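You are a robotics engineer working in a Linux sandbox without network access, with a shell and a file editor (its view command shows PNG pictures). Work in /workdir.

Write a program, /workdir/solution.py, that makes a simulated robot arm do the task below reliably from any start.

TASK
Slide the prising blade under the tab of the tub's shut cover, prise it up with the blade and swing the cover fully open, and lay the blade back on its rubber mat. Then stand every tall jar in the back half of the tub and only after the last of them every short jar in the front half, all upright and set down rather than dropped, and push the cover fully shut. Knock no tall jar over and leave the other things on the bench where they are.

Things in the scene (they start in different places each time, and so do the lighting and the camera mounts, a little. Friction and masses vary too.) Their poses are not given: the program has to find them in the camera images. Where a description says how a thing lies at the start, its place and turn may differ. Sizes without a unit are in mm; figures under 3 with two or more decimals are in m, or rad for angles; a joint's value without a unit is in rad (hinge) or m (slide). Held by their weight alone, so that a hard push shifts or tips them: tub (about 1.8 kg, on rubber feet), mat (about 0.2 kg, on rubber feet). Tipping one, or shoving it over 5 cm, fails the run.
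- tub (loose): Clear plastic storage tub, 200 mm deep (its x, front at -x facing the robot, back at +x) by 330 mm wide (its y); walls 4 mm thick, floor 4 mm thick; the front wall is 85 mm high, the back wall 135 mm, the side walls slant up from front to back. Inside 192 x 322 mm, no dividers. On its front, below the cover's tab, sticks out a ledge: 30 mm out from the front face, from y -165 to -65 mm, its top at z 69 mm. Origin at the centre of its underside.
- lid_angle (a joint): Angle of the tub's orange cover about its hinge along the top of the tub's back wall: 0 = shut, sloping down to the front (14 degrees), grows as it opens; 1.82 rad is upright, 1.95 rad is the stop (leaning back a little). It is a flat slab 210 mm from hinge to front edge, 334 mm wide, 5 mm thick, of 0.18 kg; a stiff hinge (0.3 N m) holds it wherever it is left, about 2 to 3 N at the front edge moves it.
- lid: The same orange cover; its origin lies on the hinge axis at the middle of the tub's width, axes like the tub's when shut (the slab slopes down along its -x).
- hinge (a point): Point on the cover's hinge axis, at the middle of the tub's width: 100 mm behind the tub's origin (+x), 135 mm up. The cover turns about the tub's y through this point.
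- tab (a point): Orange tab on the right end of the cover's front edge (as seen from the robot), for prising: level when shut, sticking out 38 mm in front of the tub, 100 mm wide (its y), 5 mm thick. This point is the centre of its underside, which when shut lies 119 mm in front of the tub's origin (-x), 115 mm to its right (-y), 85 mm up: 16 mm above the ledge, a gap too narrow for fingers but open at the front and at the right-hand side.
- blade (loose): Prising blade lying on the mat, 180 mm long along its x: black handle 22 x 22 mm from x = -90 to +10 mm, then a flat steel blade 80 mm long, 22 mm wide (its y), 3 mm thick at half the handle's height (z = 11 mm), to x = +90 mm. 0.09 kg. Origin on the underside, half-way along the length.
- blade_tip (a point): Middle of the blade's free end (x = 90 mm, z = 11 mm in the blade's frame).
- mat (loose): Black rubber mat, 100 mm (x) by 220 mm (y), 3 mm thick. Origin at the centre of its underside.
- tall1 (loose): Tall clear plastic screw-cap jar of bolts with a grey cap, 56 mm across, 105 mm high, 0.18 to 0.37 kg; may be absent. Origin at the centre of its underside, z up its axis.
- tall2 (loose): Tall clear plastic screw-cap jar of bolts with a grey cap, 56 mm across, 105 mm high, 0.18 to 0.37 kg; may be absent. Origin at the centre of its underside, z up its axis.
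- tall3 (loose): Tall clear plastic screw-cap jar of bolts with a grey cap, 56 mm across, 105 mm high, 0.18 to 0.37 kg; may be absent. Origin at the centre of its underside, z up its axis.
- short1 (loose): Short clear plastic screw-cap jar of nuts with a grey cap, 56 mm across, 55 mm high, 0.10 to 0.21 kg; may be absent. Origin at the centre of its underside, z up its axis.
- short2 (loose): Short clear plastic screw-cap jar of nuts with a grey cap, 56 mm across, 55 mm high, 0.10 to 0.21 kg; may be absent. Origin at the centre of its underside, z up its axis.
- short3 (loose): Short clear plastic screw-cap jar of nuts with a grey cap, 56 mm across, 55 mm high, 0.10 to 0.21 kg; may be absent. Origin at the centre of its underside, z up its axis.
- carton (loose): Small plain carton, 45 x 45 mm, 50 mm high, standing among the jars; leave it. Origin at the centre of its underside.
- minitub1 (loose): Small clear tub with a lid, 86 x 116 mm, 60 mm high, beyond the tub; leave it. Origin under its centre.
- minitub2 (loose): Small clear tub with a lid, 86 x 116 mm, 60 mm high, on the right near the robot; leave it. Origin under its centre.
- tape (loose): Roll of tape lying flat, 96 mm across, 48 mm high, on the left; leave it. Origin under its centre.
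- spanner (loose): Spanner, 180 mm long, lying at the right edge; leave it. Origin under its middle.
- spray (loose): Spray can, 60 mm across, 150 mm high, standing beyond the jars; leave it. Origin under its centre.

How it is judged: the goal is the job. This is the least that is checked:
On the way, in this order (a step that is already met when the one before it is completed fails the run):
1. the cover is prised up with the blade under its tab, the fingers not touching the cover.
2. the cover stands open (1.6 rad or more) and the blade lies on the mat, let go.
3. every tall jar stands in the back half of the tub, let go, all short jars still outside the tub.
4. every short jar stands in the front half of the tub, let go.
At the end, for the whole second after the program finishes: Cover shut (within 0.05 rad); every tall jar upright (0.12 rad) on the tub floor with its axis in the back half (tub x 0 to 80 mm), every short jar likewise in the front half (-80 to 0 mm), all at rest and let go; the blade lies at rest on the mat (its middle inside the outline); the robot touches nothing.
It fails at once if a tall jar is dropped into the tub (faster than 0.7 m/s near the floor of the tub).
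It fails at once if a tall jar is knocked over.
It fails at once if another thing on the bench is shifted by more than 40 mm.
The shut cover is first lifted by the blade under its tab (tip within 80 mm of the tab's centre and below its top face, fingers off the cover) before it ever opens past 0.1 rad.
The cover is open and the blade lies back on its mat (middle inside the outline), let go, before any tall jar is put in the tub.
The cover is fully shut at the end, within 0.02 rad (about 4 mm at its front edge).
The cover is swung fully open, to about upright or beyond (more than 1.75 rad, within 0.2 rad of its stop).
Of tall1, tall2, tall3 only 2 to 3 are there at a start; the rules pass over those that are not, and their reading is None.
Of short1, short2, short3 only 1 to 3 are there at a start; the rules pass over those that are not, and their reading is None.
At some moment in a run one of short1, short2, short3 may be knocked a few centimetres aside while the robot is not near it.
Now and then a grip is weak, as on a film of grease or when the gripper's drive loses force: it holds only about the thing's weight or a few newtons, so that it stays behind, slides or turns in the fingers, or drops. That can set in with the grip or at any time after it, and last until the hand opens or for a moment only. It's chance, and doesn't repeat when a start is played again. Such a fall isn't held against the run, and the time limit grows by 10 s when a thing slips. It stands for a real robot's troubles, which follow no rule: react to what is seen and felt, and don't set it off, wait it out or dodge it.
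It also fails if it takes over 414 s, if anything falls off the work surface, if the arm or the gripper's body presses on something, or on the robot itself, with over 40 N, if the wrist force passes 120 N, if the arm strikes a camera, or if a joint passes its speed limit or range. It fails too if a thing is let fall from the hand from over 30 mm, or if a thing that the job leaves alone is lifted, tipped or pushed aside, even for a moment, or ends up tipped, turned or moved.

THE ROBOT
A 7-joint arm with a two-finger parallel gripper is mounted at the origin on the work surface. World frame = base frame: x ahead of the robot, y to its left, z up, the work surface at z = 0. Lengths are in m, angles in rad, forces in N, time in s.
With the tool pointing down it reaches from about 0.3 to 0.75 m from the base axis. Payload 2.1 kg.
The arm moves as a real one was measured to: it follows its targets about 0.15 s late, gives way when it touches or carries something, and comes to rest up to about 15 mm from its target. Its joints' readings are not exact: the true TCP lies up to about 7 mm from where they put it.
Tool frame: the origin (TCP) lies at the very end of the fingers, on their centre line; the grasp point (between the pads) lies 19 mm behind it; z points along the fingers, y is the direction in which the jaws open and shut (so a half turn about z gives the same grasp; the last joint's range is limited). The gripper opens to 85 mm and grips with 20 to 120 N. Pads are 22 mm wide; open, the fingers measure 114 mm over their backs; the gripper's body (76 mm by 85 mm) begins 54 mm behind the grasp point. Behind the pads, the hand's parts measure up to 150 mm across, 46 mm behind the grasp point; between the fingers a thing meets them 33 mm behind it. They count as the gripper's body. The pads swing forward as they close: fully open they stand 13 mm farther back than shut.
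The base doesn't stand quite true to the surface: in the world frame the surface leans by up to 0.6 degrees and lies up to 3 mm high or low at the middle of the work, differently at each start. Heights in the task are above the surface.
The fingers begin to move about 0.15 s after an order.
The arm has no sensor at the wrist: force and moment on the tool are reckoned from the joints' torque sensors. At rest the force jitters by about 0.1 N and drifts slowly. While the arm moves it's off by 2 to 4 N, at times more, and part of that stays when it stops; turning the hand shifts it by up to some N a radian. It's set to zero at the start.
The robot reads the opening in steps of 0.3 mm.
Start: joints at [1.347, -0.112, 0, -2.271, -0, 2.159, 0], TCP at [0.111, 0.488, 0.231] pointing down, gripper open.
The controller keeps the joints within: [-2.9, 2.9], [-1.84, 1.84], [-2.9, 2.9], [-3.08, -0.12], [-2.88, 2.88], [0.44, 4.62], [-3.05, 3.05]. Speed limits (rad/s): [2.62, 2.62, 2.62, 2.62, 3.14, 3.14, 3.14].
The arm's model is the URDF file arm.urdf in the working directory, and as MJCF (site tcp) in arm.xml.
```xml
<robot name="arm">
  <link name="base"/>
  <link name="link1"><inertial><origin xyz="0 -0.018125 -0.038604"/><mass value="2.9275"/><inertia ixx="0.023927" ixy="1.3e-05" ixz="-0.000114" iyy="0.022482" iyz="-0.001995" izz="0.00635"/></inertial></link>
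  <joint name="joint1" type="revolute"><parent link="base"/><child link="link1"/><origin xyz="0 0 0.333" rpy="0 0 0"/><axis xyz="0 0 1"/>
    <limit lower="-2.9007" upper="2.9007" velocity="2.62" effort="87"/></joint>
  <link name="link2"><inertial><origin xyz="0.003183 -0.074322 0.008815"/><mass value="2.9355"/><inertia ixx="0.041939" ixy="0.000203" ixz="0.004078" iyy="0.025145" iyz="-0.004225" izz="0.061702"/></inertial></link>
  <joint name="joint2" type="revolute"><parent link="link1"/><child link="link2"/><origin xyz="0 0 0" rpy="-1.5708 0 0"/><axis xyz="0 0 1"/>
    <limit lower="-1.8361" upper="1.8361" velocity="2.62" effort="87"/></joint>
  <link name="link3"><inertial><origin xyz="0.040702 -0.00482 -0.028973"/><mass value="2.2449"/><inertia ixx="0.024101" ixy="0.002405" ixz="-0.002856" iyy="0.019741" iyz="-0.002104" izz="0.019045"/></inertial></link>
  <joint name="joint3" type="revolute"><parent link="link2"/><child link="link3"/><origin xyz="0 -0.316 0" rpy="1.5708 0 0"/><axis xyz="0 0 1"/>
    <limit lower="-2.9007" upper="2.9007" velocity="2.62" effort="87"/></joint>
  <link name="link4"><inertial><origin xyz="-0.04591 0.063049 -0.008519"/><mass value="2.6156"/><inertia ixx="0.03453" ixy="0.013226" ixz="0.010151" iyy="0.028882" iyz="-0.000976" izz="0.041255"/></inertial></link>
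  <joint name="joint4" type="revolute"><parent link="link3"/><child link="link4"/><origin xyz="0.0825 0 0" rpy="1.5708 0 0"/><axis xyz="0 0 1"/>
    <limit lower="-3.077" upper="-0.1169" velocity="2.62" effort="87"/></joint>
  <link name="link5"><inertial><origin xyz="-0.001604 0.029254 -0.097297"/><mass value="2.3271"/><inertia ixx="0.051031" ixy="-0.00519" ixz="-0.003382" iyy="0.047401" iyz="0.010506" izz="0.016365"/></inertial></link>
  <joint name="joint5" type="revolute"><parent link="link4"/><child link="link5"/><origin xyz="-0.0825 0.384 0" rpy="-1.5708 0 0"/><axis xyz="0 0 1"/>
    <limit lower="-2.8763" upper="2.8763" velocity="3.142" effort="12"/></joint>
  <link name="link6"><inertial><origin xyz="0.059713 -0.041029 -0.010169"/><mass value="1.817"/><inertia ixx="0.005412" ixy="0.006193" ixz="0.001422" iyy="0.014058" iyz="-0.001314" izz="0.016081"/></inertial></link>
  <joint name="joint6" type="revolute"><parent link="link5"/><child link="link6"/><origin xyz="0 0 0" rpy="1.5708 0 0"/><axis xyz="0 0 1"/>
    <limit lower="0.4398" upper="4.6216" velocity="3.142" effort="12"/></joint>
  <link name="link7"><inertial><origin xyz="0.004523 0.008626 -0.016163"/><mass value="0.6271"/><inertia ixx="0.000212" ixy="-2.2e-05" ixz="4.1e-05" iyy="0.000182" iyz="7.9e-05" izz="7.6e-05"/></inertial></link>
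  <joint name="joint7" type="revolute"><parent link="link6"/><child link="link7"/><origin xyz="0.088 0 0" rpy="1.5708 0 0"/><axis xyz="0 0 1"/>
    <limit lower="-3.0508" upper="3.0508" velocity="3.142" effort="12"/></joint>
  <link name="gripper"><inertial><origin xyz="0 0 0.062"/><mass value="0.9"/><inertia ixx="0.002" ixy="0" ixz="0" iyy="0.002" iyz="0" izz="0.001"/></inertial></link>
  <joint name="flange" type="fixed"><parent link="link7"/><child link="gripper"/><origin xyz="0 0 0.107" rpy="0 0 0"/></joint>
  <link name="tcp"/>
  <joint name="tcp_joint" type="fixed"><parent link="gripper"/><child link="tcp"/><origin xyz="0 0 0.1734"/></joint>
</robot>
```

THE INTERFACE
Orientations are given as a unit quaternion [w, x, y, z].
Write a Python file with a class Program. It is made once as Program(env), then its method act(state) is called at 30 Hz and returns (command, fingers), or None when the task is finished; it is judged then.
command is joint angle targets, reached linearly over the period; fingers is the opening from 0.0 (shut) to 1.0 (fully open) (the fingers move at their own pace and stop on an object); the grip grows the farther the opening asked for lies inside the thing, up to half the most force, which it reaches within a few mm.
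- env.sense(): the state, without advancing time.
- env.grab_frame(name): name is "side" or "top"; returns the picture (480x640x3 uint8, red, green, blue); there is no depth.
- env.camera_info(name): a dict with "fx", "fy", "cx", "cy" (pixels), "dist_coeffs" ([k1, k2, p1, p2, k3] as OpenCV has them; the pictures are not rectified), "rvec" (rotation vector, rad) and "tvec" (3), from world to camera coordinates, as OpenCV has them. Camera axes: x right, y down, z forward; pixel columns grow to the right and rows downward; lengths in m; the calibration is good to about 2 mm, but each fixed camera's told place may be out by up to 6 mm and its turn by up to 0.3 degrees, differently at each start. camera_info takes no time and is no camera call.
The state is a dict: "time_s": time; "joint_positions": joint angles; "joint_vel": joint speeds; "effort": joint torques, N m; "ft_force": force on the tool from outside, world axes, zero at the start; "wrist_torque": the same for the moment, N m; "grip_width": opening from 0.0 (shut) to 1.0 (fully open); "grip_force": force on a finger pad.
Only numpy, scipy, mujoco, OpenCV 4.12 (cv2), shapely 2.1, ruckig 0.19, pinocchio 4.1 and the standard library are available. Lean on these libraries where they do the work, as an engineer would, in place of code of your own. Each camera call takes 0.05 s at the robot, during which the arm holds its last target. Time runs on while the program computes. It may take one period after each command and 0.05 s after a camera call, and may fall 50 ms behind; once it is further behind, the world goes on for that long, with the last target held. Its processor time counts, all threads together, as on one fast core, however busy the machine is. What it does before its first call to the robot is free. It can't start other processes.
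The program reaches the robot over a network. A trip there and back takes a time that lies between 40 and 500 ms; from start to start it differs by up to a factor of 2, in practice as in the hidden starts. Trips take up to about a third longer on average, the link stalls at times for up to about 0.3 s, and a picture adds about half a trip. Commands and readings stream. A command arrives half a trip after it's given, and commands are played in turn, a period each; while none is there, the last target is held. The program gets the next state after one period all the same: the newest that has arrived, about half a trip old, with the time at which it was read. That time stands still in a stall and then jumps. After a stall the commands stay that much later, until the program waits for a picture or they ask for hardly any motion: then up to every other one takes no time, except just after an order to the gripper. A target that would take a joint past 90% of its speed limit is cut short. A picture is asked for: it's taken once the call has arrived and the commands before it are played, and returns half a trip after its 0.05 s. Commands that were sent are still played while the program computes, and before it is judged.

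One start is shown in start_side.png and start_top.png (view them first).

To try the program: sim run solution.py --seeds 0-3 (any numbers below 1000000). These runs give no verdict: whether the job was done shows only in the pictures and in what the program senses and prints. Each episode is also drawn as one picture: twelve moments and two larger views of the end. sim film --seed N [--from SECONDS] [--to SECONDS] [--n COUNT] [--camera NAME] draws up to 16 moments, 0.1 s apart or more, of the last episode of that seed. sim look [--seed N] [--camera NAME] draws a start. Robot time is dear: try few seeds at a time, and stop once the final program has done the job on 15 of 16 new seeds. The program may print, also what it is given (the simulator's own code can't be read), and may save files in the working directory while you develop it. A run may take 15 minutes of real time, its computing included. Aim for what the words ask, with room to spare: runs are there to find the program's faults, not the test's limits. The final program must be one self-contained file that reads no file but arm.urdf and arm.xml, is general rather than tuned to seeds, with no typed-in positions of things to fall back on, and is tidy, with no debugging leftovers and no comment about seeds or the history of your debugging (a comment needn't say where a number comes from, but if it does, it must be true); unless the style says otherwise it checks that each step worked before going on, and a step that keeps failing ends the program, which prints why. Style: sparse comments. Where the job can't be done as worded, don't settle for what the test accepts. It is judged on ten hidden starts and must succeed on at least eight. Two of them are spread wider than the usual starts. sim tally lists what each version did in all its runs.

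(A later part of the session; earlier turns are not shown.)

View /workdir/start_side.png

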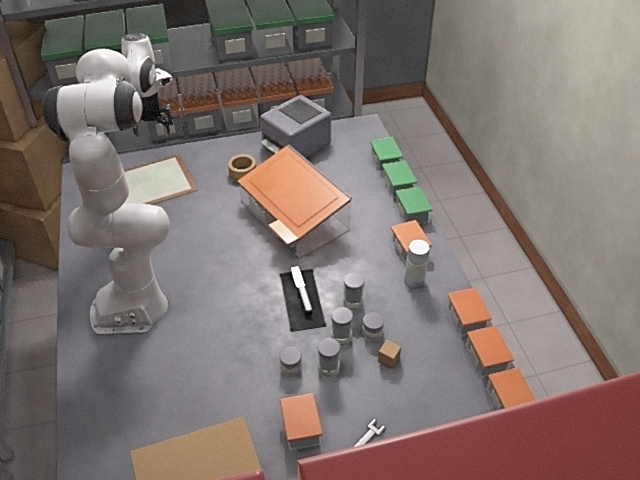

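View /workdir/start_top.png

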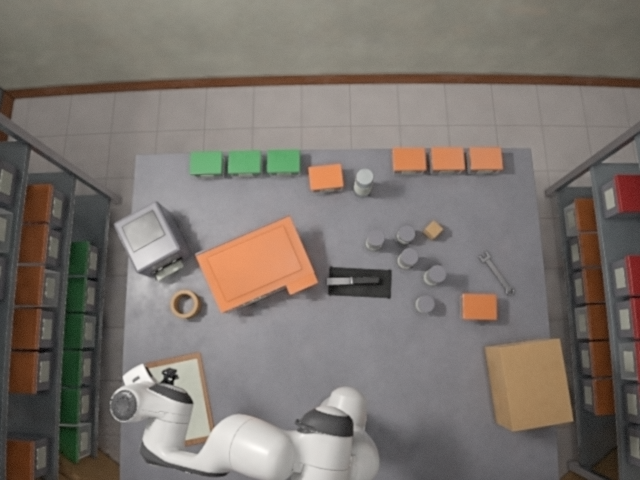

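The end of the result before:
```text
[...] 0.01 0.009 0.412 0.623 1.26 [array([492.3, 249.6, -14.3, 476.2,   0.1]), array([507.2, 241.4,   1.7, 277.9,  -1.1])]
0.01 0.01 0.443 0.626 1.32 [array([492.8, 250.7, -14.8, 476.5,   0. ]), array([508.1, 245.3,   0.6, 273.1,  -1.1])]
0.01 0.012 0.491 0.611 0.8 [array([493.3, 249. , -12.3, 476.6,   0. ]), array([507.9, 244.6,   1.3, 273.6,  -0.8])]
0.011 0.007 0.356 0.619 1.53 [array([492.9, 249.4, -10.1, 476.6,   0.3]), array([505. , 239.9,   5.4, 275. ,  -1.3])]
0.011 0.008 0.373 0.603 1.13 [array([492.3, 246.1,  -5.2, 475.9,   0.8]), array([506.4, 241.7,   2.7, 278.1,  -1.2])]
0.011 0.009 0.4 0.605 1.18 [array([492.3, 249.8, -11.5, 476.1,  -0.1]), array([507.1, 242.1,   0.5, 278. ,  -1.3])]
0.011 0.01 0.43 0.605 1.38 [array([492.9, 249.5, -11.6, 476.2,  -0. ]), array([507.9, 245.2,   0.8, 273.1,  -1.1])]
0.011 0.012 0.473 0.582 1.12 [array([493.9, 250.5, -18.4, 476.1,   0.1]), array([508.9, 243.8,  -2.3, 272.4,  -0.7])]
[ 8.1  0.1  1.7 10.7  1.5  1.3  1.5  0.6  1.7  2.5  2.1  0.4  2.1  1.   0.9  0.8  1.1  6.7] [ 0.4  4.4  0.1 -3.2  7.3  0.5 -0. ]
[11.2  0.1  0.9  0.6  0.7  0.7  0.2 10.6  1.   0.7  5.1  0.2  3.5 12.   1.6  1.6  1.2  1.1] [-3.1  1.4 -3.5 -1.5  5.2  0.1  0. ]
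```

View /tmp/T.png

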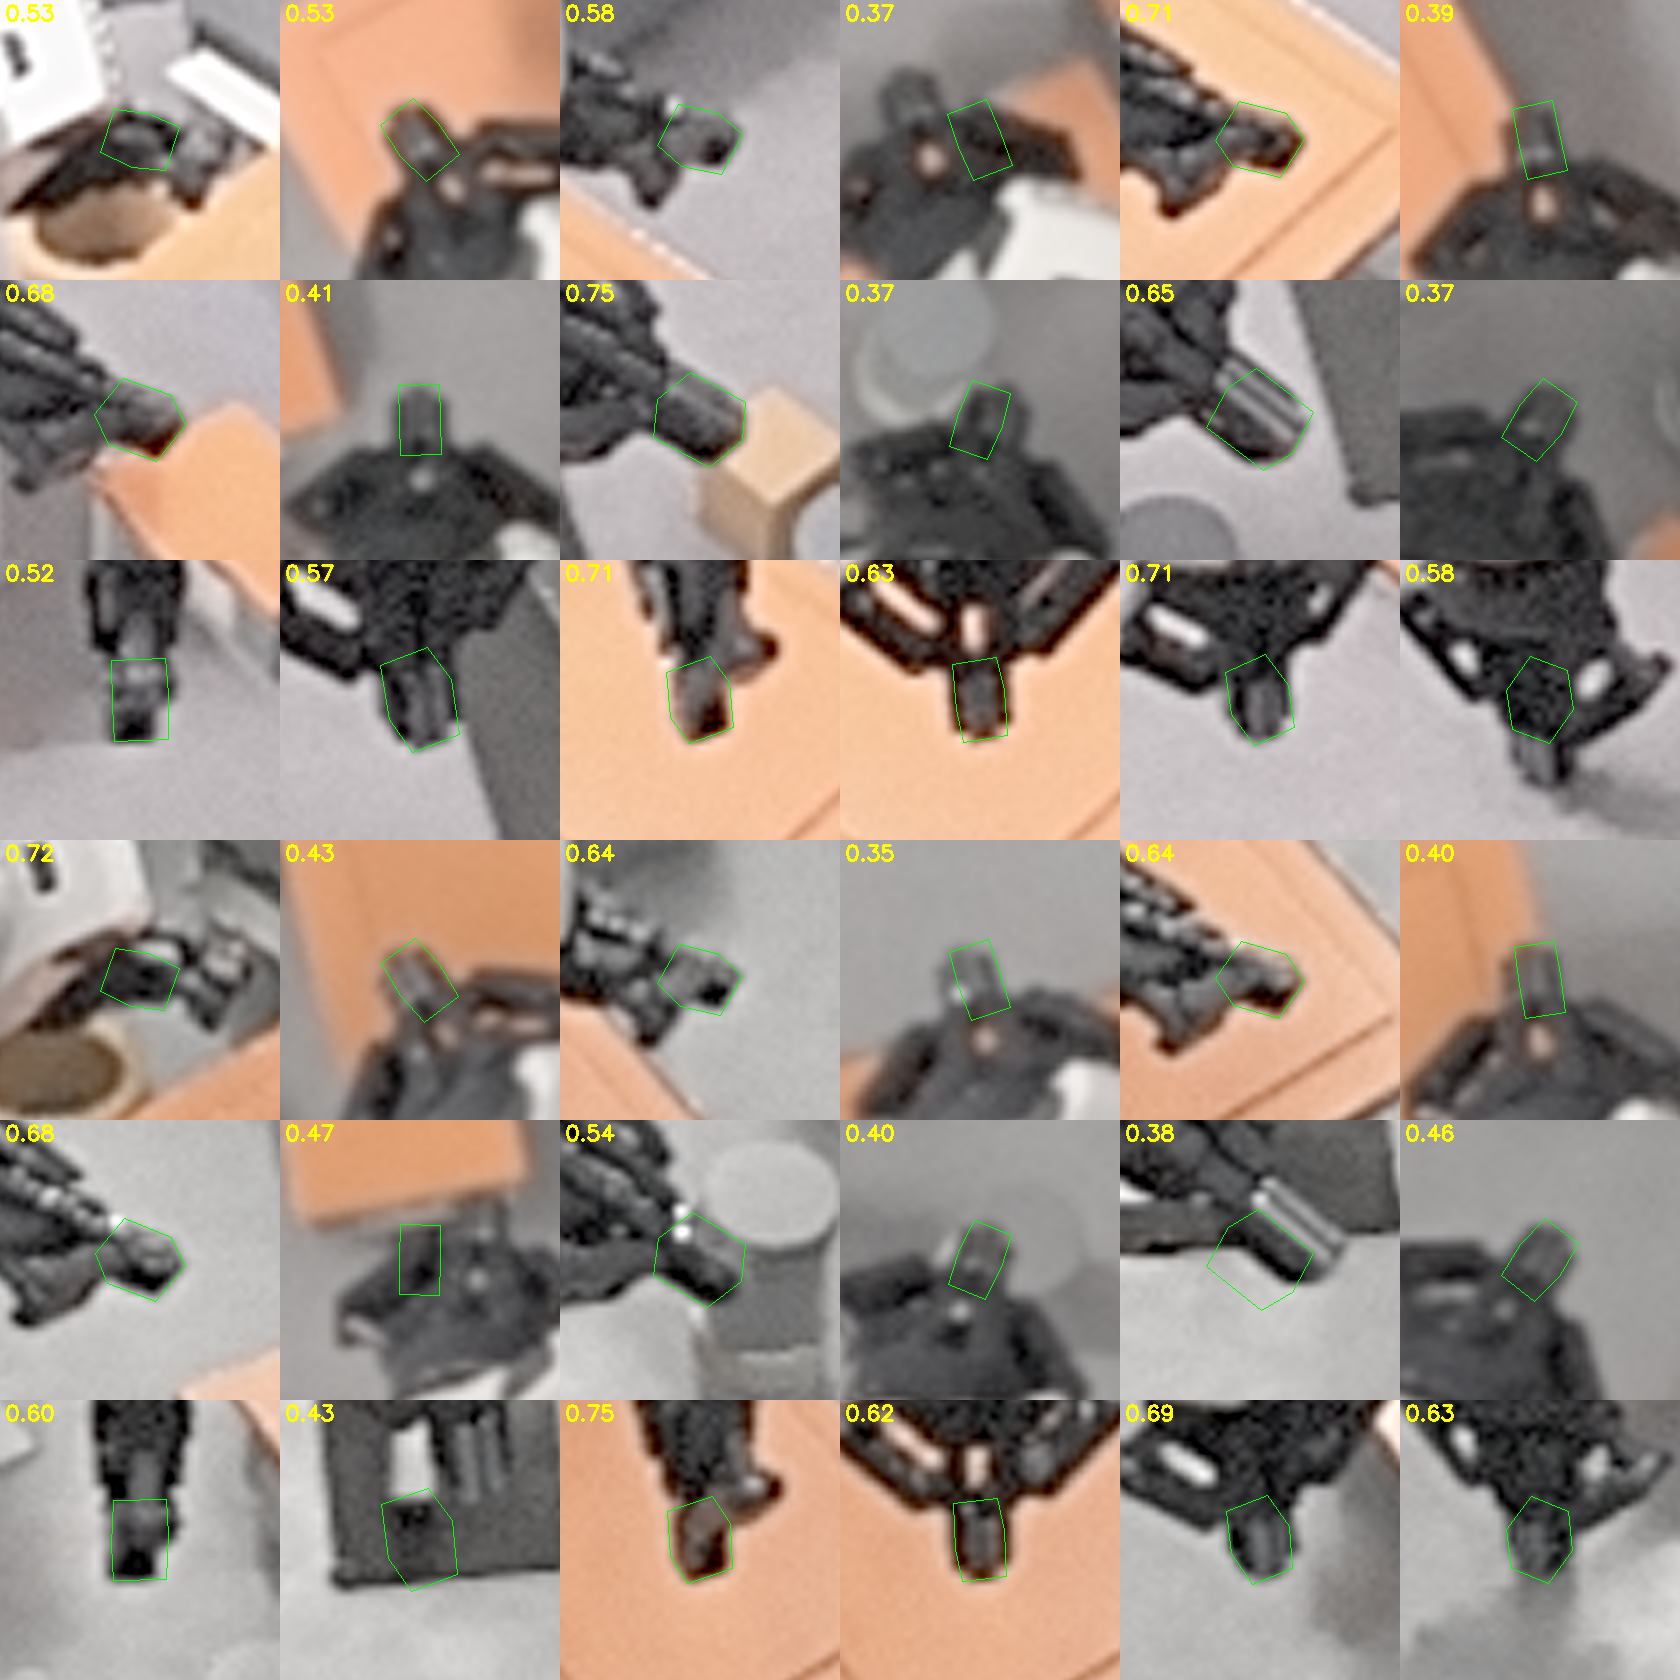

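```bash
cd /workdir; python - <<'E'
s=open('dev/b_vision.py').read()
a=s.index('def find_fingertips');b=s.index('def calibrate')
s=s[:a]+'''def finger_rim(camera, tcp, rotation):
    """Points and normals of the shut fingers' outline, where the gripper's body does not hide it."""
    links = [np.array([[x, side * y, z] for y, z in LINKAGE for x in (-LINK_WIDTH / 2, LINK_WIDTH / 2)]) for side in (1, -1)]
    points, normals = rim(camera.outline([tcp + part @ rotation.T for part in (PADS, *links)]), 0.8)
    keep = ~shapely.contains_xy(camera.outline([tcp + BODY @ rotation.T]), *points.T)
    return points[keep], normals[keep]


def finger_contrast(view, points, normals, shifts):
    at = shifts[:, None] + points
    around, within = (sample(view.rgb[..., 0], at + side * normals) for side in (1, -1))
    return np.tanh(2 * (around - within) / (around + 15)).mean(axis=1)


def grid(reach, step):
    steps = np.arange(-reach, reach + step / 2, step)
    return np.stack(np.meshgrid(steps, steps), axis=-1).reshape(-1, 2)


def sight_fingers(kin, shots):
    """[(camera, joints, pixel of the TCP)] from one camera's [(view, joints)] of the shut fingers."""
    rims = [finger_rim(view.camera, *kin.fk(q)) for view, q in shots]
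    shifts = grid(9, 1)
    common = shifts[np.argmax(sum(finger_contrast(view, *r, shifts) for (view, _), r in zip(shots, rims)))]
    sightings = []
    for (view, q), r in zip(shots, rims):
        shift = common
        for reach, step in ((2.5, 0.5), (0.4, 0.1)):
            shifts = shift + grid(reach, step)
            scores = finger_contrast(view, *r, shifts)
            shift = shifts[scores.argmax()]
        if scores.max() > 0.25:
            sightings.append((view.camera, q, view.camera.project(kin.fk(q)[0]) + shift))
    return sightings


'''+s[b:]
open('dev/b_vision.py','w').write(s)
E
cat > dev/mk.sh <<'E'
cd /workdir; cat dev/a_motion.py dev/consts.py dev/b_vision.py > dev/lib.py
E
sh dev/mk.sh; cat > dev/c1.py <<'E'
import sys;sys.path.insert(0,'dev')
import lib
from lib import *
import pickle
from scipy.optimize import minimize
np.set_printoptions(precision=1,suppress=True,linewidth=170)
D=[]
for s in (1,2):
  log,ims,info=pickle.load(open(f'data/e2_{s}.pkl','rb'));cams={n:Camera(info[n]) for n in info}
  D.append((cams,[(st['joint_positions'],{n:View(cams[n],[im[n]]) for n in im}) for st,im in ims],Kinematics()))
def setp(x):
    x=np.array(x)/1e3
    lib.PADS=np.r_[box([-x[0],x[0]],[-x[1],x[1]],[0]),box([-x[0],x[0]],[-x[2],x[2]],[-.04])]
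    lib.LINK_WIDTH=2*x[3];lib.LINKAGE=[(0,-x[4]),(x[5],-x[6]),(x[7],-x[8]),(x[9],-x[10]),(0,-.1)]
    lib.BODY=box([-.042,.042],[-.05,.05],[-.078,-.17])
def run(show=0):
  ms=[];T=[];out=[];O=[]
  for cams,L,k in D:
    for c in cams.values():c.correct(np.zeros(6))
    k.offset=np.zeros(7);S=[]
    for n in cams:
        sh=[(v[n],q) for q,v in L[1:] if n=='side' or abs(k.fk(q)[1][2,2])<.8]
        s=sight_fingers(k,sh);S+=s
        for c,q,px in s:
            v=[v for v,qq in sh if qq is q][0];p,R=k.fk(q);d=px-c.project(p);O.append((v,p,R,d))
            if show:
                u=finger_rim(c,p,R)[0]+d;M=np.array([[5,0,140-5*px[0]],[0,5,140-5*px[1]]]);M[:,2]+=(px-u.mean(0))*4
                w=np.clip(255*(np.maximum(cv2.warpAffine(v.rgb,M,(280,280),flags=cv2.INTER_CUBIC),0)/255)**.7,0,255).astype(np.uint8)
                for a in u*5+M[:,2]:cv2.circle(w,tuple(np.round(a).astype(int)),1,(0,255,0),-1)
                cv2.putText(w,'%.2f'%finger_contrast(v,*finger_rim(c,p,R),d[None])[0],(5,20),0,.7,(255,255,0),2);T.append(w)
    m=calibrate(k,list(cams.values()),S);ms+=list(m)
    tub=find_tub(L[0][1]['top'],L[0][1]['side']);out.append(np.r_[tub,k.fk(L[-1][0])[0][2]]*1e3)
    if show:print(m,k.offset*1e3)
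    for c in cams.values():c.correct(np.zeros(6))
  T+=[np.zeros((280,280,3),np.uint8)]*36
  if show:cv2.imwrite('/tmp/T.png',np.vstack([np.hstack(T[i:i+6]) for i in range(0,36,6)])[...,::-1])
  print(len(ms),np.median(ms).round(2),out);return O
x=np.array([10.5,8,13,14,37,30,46,63,84,60,95.])
for it in range(5):
    setp(x);O=run()
    def f(x):
        setp(x);return -np.mean([finger_contrast(v,*finger_rim(v.camera,p,R),d[None])[0] for v,p,R,d in O])
    best=f(x)
    for st in (2,1,1,.5):
      for j in range(len(x)):
        for sg in (1,-1):
            y=x.copy();y[j]+=sg*st;c=f(y)
            if c<best:best=c;x=y;break
    print(x,best)
setp(x);run(1)
E
python dev/c1.py
```

View /tmp/T.png

```text
36 0.74 [array([492.7, 249.6, -12.7, 476.1,   0.6]), array([507.9, 243.4,  -1.7, 273.1,  -0.9])]
[ 8.   9.5 15.  11.5 36.5 33.  46.  61.  83.5 57.5 90.5] -0.70822626
36 0.72 [array([492.7, 248.3, -10.5, 475.9,   0.9]), array([506.2, 244.2,   3.5, 273.8,  -1. ])]
[ 7.  10.  15.5 11.5 37.5 32.5 45.5 60.5 83.  56.5 89.5] -0.7256012
36 0.72 [array([492.6, 247.8,  -9.5, 476. ,   0.9]), array([506.2, 244.3,   3.9, 274.2,  -1. ])]
[ 7.  10.  15.5 11.5 37.5 32.5 45.  60.5 83.  56.5 89.5] -0.72734904
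36 0.71 [array([492.7, 248.1,  -9.9, 476.1,   0.9]), array([506.1, 244.2,   3.9, 273.6,  -1. ])]
[ 7.  10.  15.5 11.5 37.5 32.5 45.  60.5 83.  56.5 89.5] -0.7275674
36 0.71 [array([492.7, 248.1,  -9.9, 476.1,   0.9]), array([506.1, 244.2,   3.9, 273.6,  -1. ])]
[ 7.  10.  15.5 11.5 37.5 32.5 45.  60.5 83.  56.5 89.5] -0.7275674
[1.  1.3 0.9 0.8 0.7 0.8 1.8 1.5 1.5 1.3 0.6 0.5 0.3 0.2 0.6 0.2 0.3 0.4] [-0.   2.9 -0.6 -2.   8.7  0.7 -0. ]
[0.7 1.  1.8 0.7 1.3 0.3 2.1 1.7 1.6 1.5 1.  0.4 0.3 0.1 0.  0.6 0.3 0.7] [ 0.9  1.6  0.4 -0.7  8.6  0.2  0. ]
36 0.71 [array([492.7, 248.1,  -9.9, 476.1,   0.9]), array([506.1, 244.2,   3.9, 273.6,  -1. ])]
```

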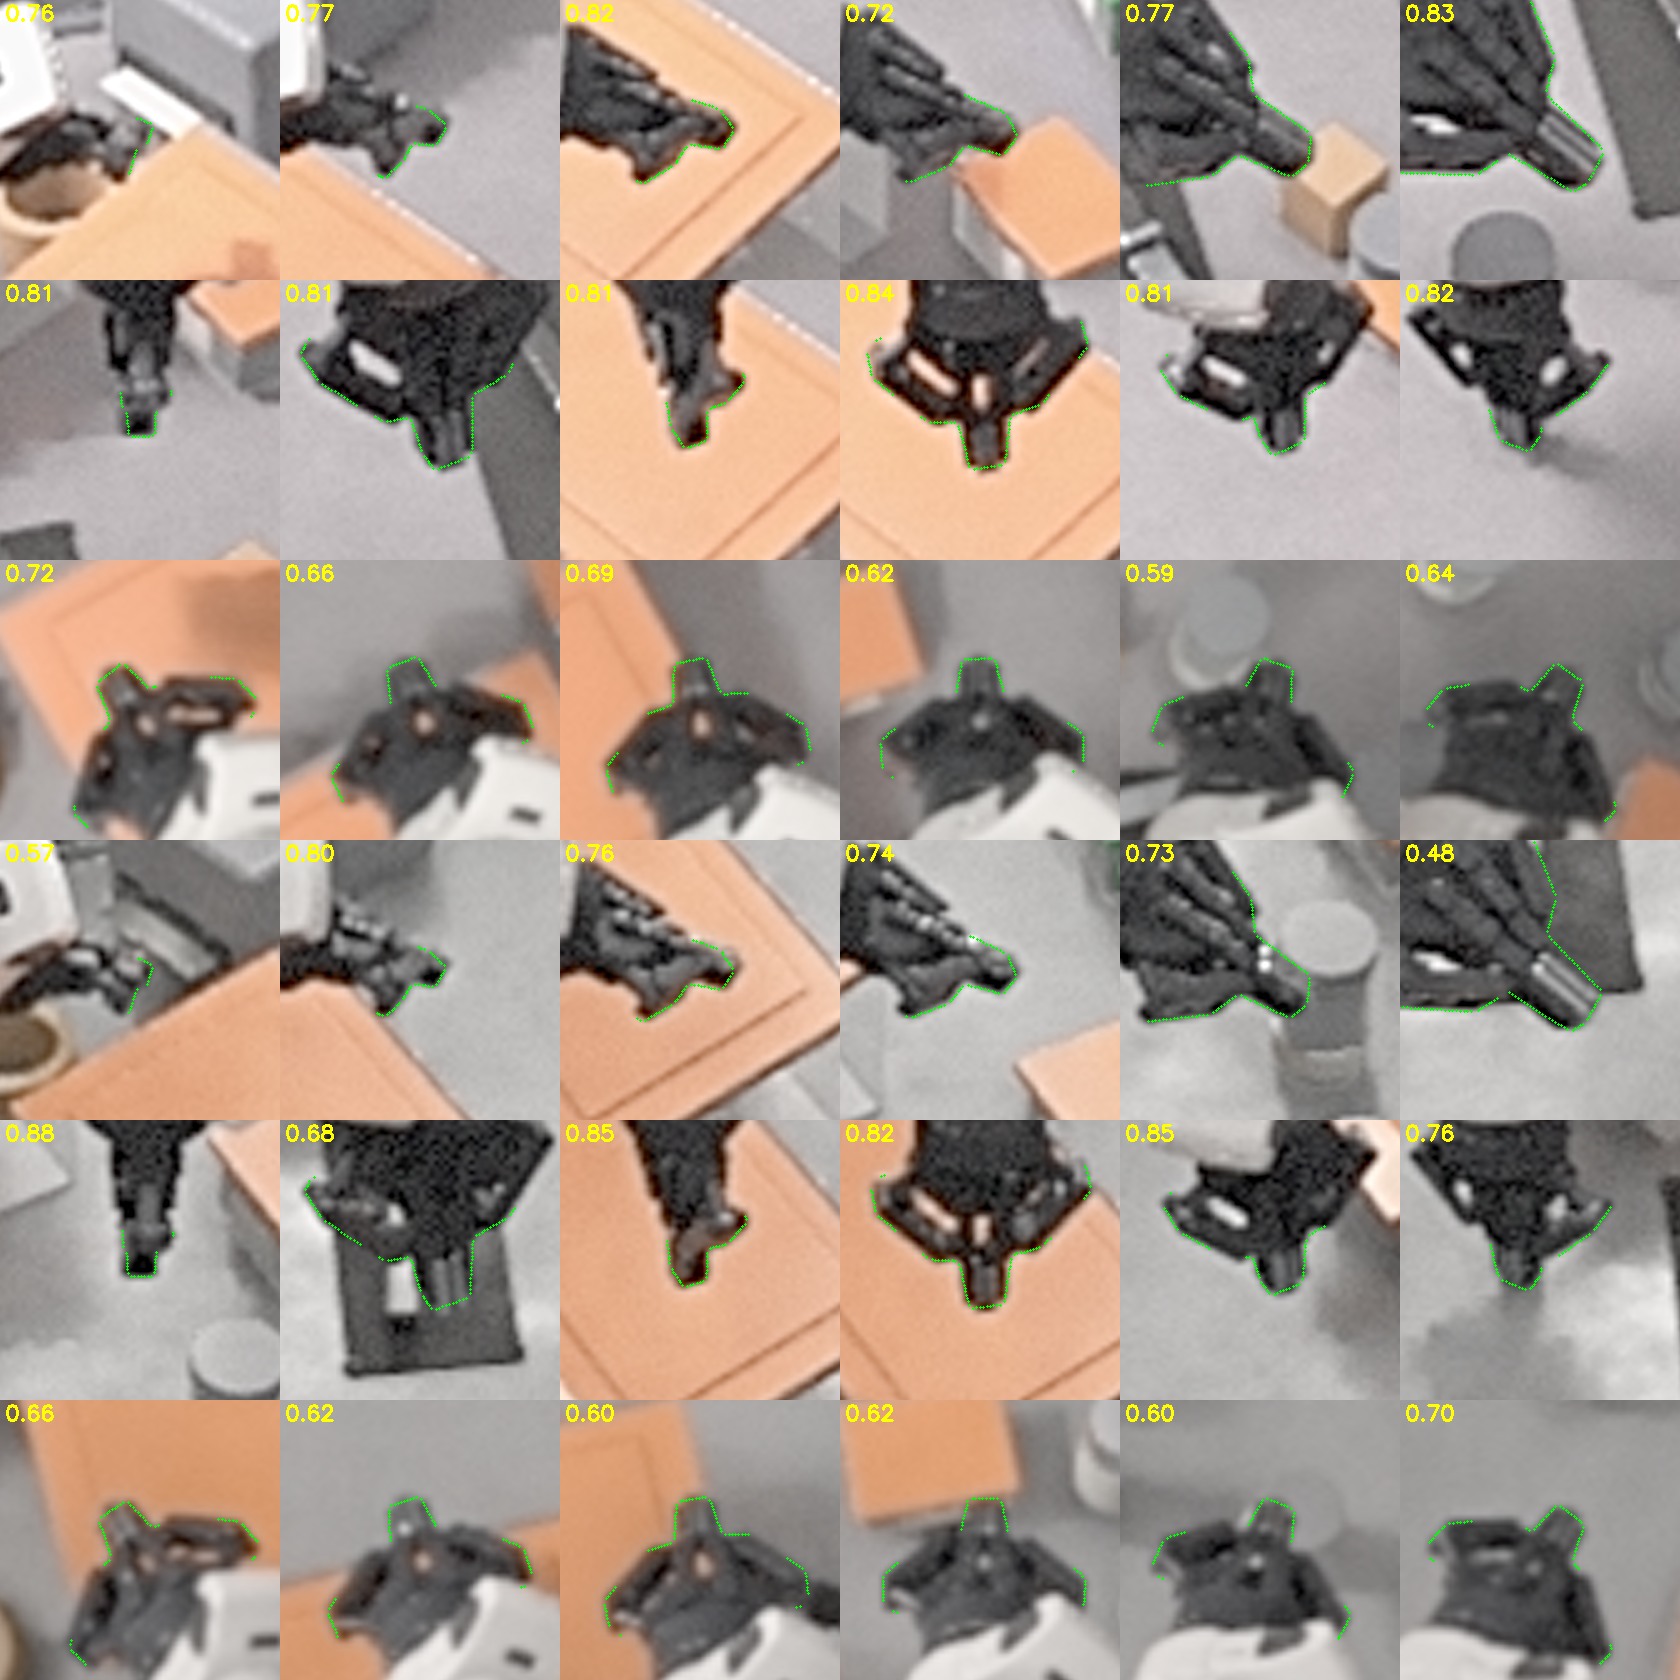

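```bash
cd /workdir; cat > dev/c2.py <<'E'
import sys;sys.path.insert(0,'dev')
import lib
from lib import *
import pickle
np.set_printoptions(precision=1,suppress=True,linewidth=170)
x=np.array([ 8,10,15.5,11.5,37.5,32.5,45.,60.5,83.,56.5,89.5])/1e3
lib.PADS=np.r_[box([-x[0],x[0]],[-x[1],x[1]],[0]),box([-x[0],x[0]],[-x[2],x[2]],[-.04])]
lib.LINK_WIDTH=2*x[3];lib.LINKAGE=[(0,-x[4]),(x[5],-x[6]),(x[7],-x[8]),(x[9],-x[10]),(0,-.1)]
lib.BODY=box([-.042,.042],[-.05,.05],[-.078,-.17])
T=[]
for s in (1,2):
  log,ims,info=pickle.load(open(f'data/e2_{s}.pkl','rb'));cams={n:Camera(info[n]) for n in info};k=Kinematics()
  L=[(st['joint_positions'],{n:View(cams[n],[im[n]]) for n in im}) for st,im in ims];S=[]
  Q=np.array([l[0]['joint_positions'] for l in log]);t=np.array([l[0]['time_s'] for l in log])
  bl=np.zeros(7);B=[]
  for a,b in zip(Q,Q[1:]):bl=np.clip(bl+(b-a)/.004,-1,1);B.append(bl)
  ex={}
  for st,_ in ims:
    d=k.data;d.qpos[:]=st['joint_positions'];d.qvel[:]=0;mujoco.mj_forward(k.model,d)
    ex[st['joint_positions'].tobytes()]=(d.qfrc_bias.copy(),B[min(len(B)-1,np.searchsorted(t,st['time_s']))])
  for n in cams:S+=sight_fingers(k,[(v[n],q) for q,v in L[1:] if n=='side' or abs(k.fk(q)[1][2,2])<.8])
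  for c,q,px in S:print(k.fk(q)[0]*1e3,px-c.project(k.fk(q)[0]),*ex[q.tobytes()])
  for name,sp in [('off',(1e-9,1e-9,1e-9)),('tcp',(.005,1e-9,1e-9)),('sag',(1e-9,.0005,1e-9)),('lash',(1e-9,1e-9,.003)),('all',(.005,.0005,.003))]:
    spread=np.r_[np.tile([.0035]*3+[.003]*3,2),[.003]*7,[sp[0]]*3,[sp[1]]*7,[sp[2]]*7]
    def miss(x):
        for c,ch in zip(cams.values(),x[:12].reshape(2,6)):c.correct(ch)
        o=[]
        for c,q,px in S:
            g,b=ex[q.tobytes()];p,R=k.fk(q+x[12:19]-x[22:29]*g-x[29:36]*b);o.append(c.project(p+R@x[19:22])-px)
        return np.ravel(o)
    r=least_squares(lambda x:np.r_[miss(x)/.3,x/spread],0*spread,x_scale=spread);m=miss(r.x)
    tub=find_tub(L[0][1]['top'],L[0][1]['side'])
    print(name,round(r.cost,1),m.std().round(2),r.x[12:19]*1e3,r.x[19:22]*1e3,r.x[22:29]*1e4,r.x[29:]*1e3,tub*1e3)
  for n,v in L[0][1].items():
    u=np.array(v.camera.outline(cover_parts(tub,0)).exterior.coords);M=np.c_[np.eye(2)*5,350-5*u.mean(0)]
    w=cv2.warpAffine(v.rgb,M,(700,700),flags=cv2.INTER_CUBIC).clip(0,255).astype(np.uint8);cv2.polylines(w,[(u*5+M[:,2]).round().astype(np.int32)],True,(0,255,0));T.append(w)
cv2.imwrite('/tmp/T.png',np.vstack([np.hstack(T[:2]),np.hstack(T[2:])])[...,::-1])
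E
python dev/c2.py
```

View /tmp/T.png

```text
[447.1 346.7 212.3] [1.2 1.1] [  0.  -23.7   0.   15.    0.2   3.1  -0. ] [-1.   1.  -0.4 -1.  -0.   1.  -1. ]
[623.4 222.8 221.6] [-0.6  3. ] [  0.  -31.7   0.2  17.1   0.3   3.1  -0. ] [-1.  1.  1.  1.  0. -1.  1.]
[557.1  98.6 200.9] [-0.6  2.6] [  0.  -24.5   0.1  14.1   0.2   3.1  -0. ] [-1.  -1.   0.7 -1.  -0.   1.   1. ]
[683.6  -1.8 219.5] [-0.8  2.7] [  0.  -33.6   0.2  17.6   0.4   3.1  -0. ] [-1.   1.  -0.2  1.  -0.  -1.   1. ]
[ 617.3 -249.6  198.6] [-1.2  2.5] [  0.  -33.    0.2  16.4   0.3   3.1  -0. ] [-1.   1.  -0.4 -1.   0.   1.   1. ]
[ 448.2 -348.   202.2] [-1.3  2.5] [  0.  -24.6   0.1  14.2   0.2   3.1  -0. ] [-1. -1.  1. -1. -0.  1.  1.]
[ 603.9 -148.6  200.9] [ 0.6 -0.3] [  0.  -39.5   0.4  23.1   0.7   2.4  -0. ] [ 1.   1.   0.9  1.   0.  -1.   1. ]
[ 446.8 -299.6  200. ] [ 0.6 -0.3] [  0.  -28.4  -0.   22.    0.6   2.5  -0. ] [-1. -1.  1. -1. -1.  1.  1.]
[502.3  99.7 200.3] [-0.3 -0.4] [  0.  -28.5  -0.   22.3   0.6   2.4  -0. ] [ 1.  1. -1.  1.  1. -1. -1.]
[500.1 100.  199.7] [-0.4 -0.3] [  0.  -28.6  -0.   22.4   0.7   2.4  -0. ] [ 1.  1. -1.  1.  1. -1. -1.]
[347.1   0.4  99.3] [-0.1  0.2] [  0.  -15.6  -0.2  18.4   0.4   2.3   0. ] [-1. -1. -1. -1.  1.  1.  1.]
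[351.5 -19.9   2.3] [0.  1.2] [  0.  -22.5   0.1  12.3   0.2   2.4  -0. ] [ 1.   1.  -0.8  1.  -0.3  1.   1. ]
[447.1 346.7 212.3] [-0.8  2.8] [  0.  -23.7   0.   15.    0.2   3.1  -0. ] [-1.   1.  -0.4 -1.  -0.   1.  -1. ]
[623.4 222.8 221.6] [-1.4  3.1] [  0.  -31.7   0.2  17.1   0.3   3.1  -0. ] [-1.  1.  1.  1.  0. -1.  1.]
[557.1  98.6 200.9] [-0.8  3.6] [  0.  -24.5   0.1  14.1   0.2   3.1  -0. ] [-1.  -1.   0.7 -1.  -0.   1.   1. ]
[683.6  -1.8 219.5] [-1.7  3.5] [  0.  -33.6   0.2  17.6   0.4   3.1  -0. ] [-1.   1.  -0.2  1.  -0.  -1.   1. ]
[ 617.3 -249.6  198.6] [-2.3  3.5] [  0.  -33.    0.2  16.4   0.3   3.1  -0. ] [-1.   1.  -0.4 -1.   0.   1.   1. ]
[ 448.2 -348.   202.2] [-2.7  4.1] [  0.  -24.6   0.1  14.2   0.2   3.1  -0. ] [-1. -1.  1. -1. -0.  1.  1.]
off 75.0 0.48 [ 1.8  5.6  0.9 -1.2 19.3  6.   0. ] [-0.  0. -0.] [-0.  0.  0. -0. -0.  0. -0.] [-0.  0.  0. -0. -0.  0. -0.] [493.4 247.9  -9.4 475.6]
tcp 40.4 0.36 [ 0.5  1.8  0.2  1.3 13.2 -3.5 -0. ] [-0.6 -0.2 -5.8] [-0.  0.  0. -0. -0.  0. -0.] [-0.  0.  0.  0. -0. -0.  0.] [490.1 246.2  -3.  476.7]
sag 57.6 0.42 [ 0.9  2.9  0.9 -6.5 15.2  0.4 -0. ] [-0.  0. -0.] [ 0.   2.4 -0.6 -7.1 -1.7  2.9 -0. ] [-0.  0. -0. -0. -0. -0.  0.] [494.9 247.   -8.7 474.8]
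lash 69.8 0.47 [ 2.9  6.6  1.1 -1.  16.2  7.  -0. ] [-0.  0. -0.] [ 0.  0.  0. -0. -0. -0. -0.] [-2.1  0.5 -0.3 -0.4 -0.6  0.1  0. ] [493.5 248.   -9.1 476. ]
all 30.8 0.33 [ 1.4  1.   0.9 -1.9  9.  -1.9  0. ] [-1.   0.7 -5.2] [-0.   1.6  0.2 -2.8 -0.9  1.4 -0. ] [-2.4  1.9 -0.5  1.2 -0.3 -0.6 -0. ] [490.8 245.9  -3.7 475.7]
[447.1 346.7 212.4] [ 3.  -0.7] [  0.  -23.7   0.   15.    0.2   3.1  -0. ] [-1.   1.  -0.4 -1.   0.   1.  -1. ]
[622.7 222.5 221.8] [ 1.8 -1.4] [  0.  -31.6   0.2  17.1   0.3   3.1  -0. ] [-1.  1.  1.  1.  0. -1.  1.]
[557.5  98.8 201. ] [ 2.  -1.4] [  0.  -24.5   0.1  14.1   0.2   3.1  -0. ] [-1.  -1.   0.7 -1.   0.   1.   1. ]
[683.5  -1.7 219. ] [ 1.7 -1.7] [  0.  -33.6   0.2  17.6   0.4   3.1  -0. ] [-1.   1.  -0.2  1.  -0.  -1.   1. ]
[ 617.4 -249.7  198.4] [ 0.8 -2.2] [  0.  -33.    0.2  16.4   0.3   3.1  -0. ] [-1.   1.  -0.4 -1.   0.   1.   1. ]
[ 448.2 -348.   201.9] [ 2.2 -1.9] [  0.  -24.6   0.1  14.2   0.2   3.1  -0. ] [-1.  -1.   0.9 -1.   0.   1.   1. ]
[ 603.8 -148.6  200.9] [ 3.  -4.9] [  0.  -39.5   0.4  23.1   0.7   2.4  -0. ] [ 1.   1.   0.9  1.   0.  -1.   1. ]
[ 446.9 -299.7  200.1] [ 3.2 -4.7] [  0.  -28.4  -0.   22.    0.6   2.5  -0. ] [-1. -1.  1. -1. -1.  1.  1.]
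[502.2  99.6 200.3] [ 1.8 -4.1] [  0.  -28.5  -0.   22.3   0.6   2.4  -0. ] [ 1.  1. -1.  1.  1. -1. -1.]
[500.1 100.  199.7] [ 2.1 -4. ] [  0.  -28.6  -0.   22.4   0.7   2.4  -0. ] [ 1.  1. -1.  1.  1. -1. -1.]
[347.1   0.4  99.3] [ 2.5 -3.6] [  0.  -15.6  -0.2  18.4   0.4   2.3   0. ] [-1. -1. -1. -1.  1.  1.  1.]
[350.5 -20.   -0.3] [ 3.  -2.7] [  0.  -22.6   0.1  12.1   0.2   2.4  -0. ] [ 1.   0.9 -0.9  1.  -0.7  1.   1. ]
[447.1 346.7 212.4] [ 1.7 -1.6] [  0.  -23.7   0.   15.    0.2   3.1  -0. ] [-1.   1.  -0.4 -1.   0.   1.  -1. ]
[622.7 222.5 221.8] [ 1.3 -1.3] [  0.  -31.6   0.2  17.1   0.3   3.1  -0. ] [-1.  1.  1.  1.  0. -1.  1.]
[557.5  98.8 201. ] [ 1.4 -1.1] [  0.  -24.5   0.1  14.1   0.2   3.1  -0. ] [-1.  -1.   0.7 -1.   0.   1.   1. ]
[683.5  -1.7 219. ] [ 1.1 -1.4] [  0.  -33.6   0.2  17.6   0.4   3.1  -0. ] [-1.   1.  -0.2  1.  -0.  -1.   1. ]
[ 617.4 -249.7  198.4] [ 1.4 -0.6] [  0.  -33.    0.2  16.4   0.3   3.1  -0. ] [-1.   1.  -0.4 -1.   0.   1.   1. ]
[ 448.2 -348.   201.9] [0.7 0.2] [  0.  -24.6   0.1  14.2   0.2   3.1  -0. ] [-1.  -1.   0.9 -1.   0.   1.   1. ]
off 68.6 0.45 [ 2.3  3.   1.1 -0.4 19.6  2.9  0. ] [-0.  0. -0.] [-0. -0.  0. -0. -0.  0.  0.] [-0.  0. -0. -0. -0.  0.  0.] [506.4 243.4   4.  272.3]
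tcp 34.1 0.3 [ 1.1 -0.8  0.9  2.  13.5 -5.6 -0. ] [-1.   0.3 -5.5] [-0. -0. -0. -0. -0.  0. -0.] [-0.  0. -0. -0. -0.  0.  0.] [503.2 242.7   8.7 273.3]
sag 54.2 0.38 [ 1.5  3.1  0.8 -5.1 15.4 -2.   0. ] [-0.  0. -0.] [-0.   0.6 -0.  -6.4 -1.8  5.2  0. ] [-0.  0. -0. -0. -0.  0. -0.] [507.4 243.8   5.5 272.4]
lash 53.4 0.39 [ 3.7  3.4  1.6  0.9 15.3  3.4  0. ] [-0.  0. -0.] [-0.  0.  0. -0. -0.  0. -0.] [-2.8 -1.4 -0.4 -1.5 -0.6  1.3  0. ] [506.5 243.8   5.1 272.5]
all 24.9 0.29 [ 2.2  0.8  1.4  0.3  7.6 -2.5  0. ] [-1.8  0.7 -4.5] [-0.  -1.1  0.4 -1.5 -0.7  2.2 -0. ] [-3.5 -1.  -0.2 -0.  -1.3  0.4 -0. ] [504.1 242.4   9.6 273. ]
```

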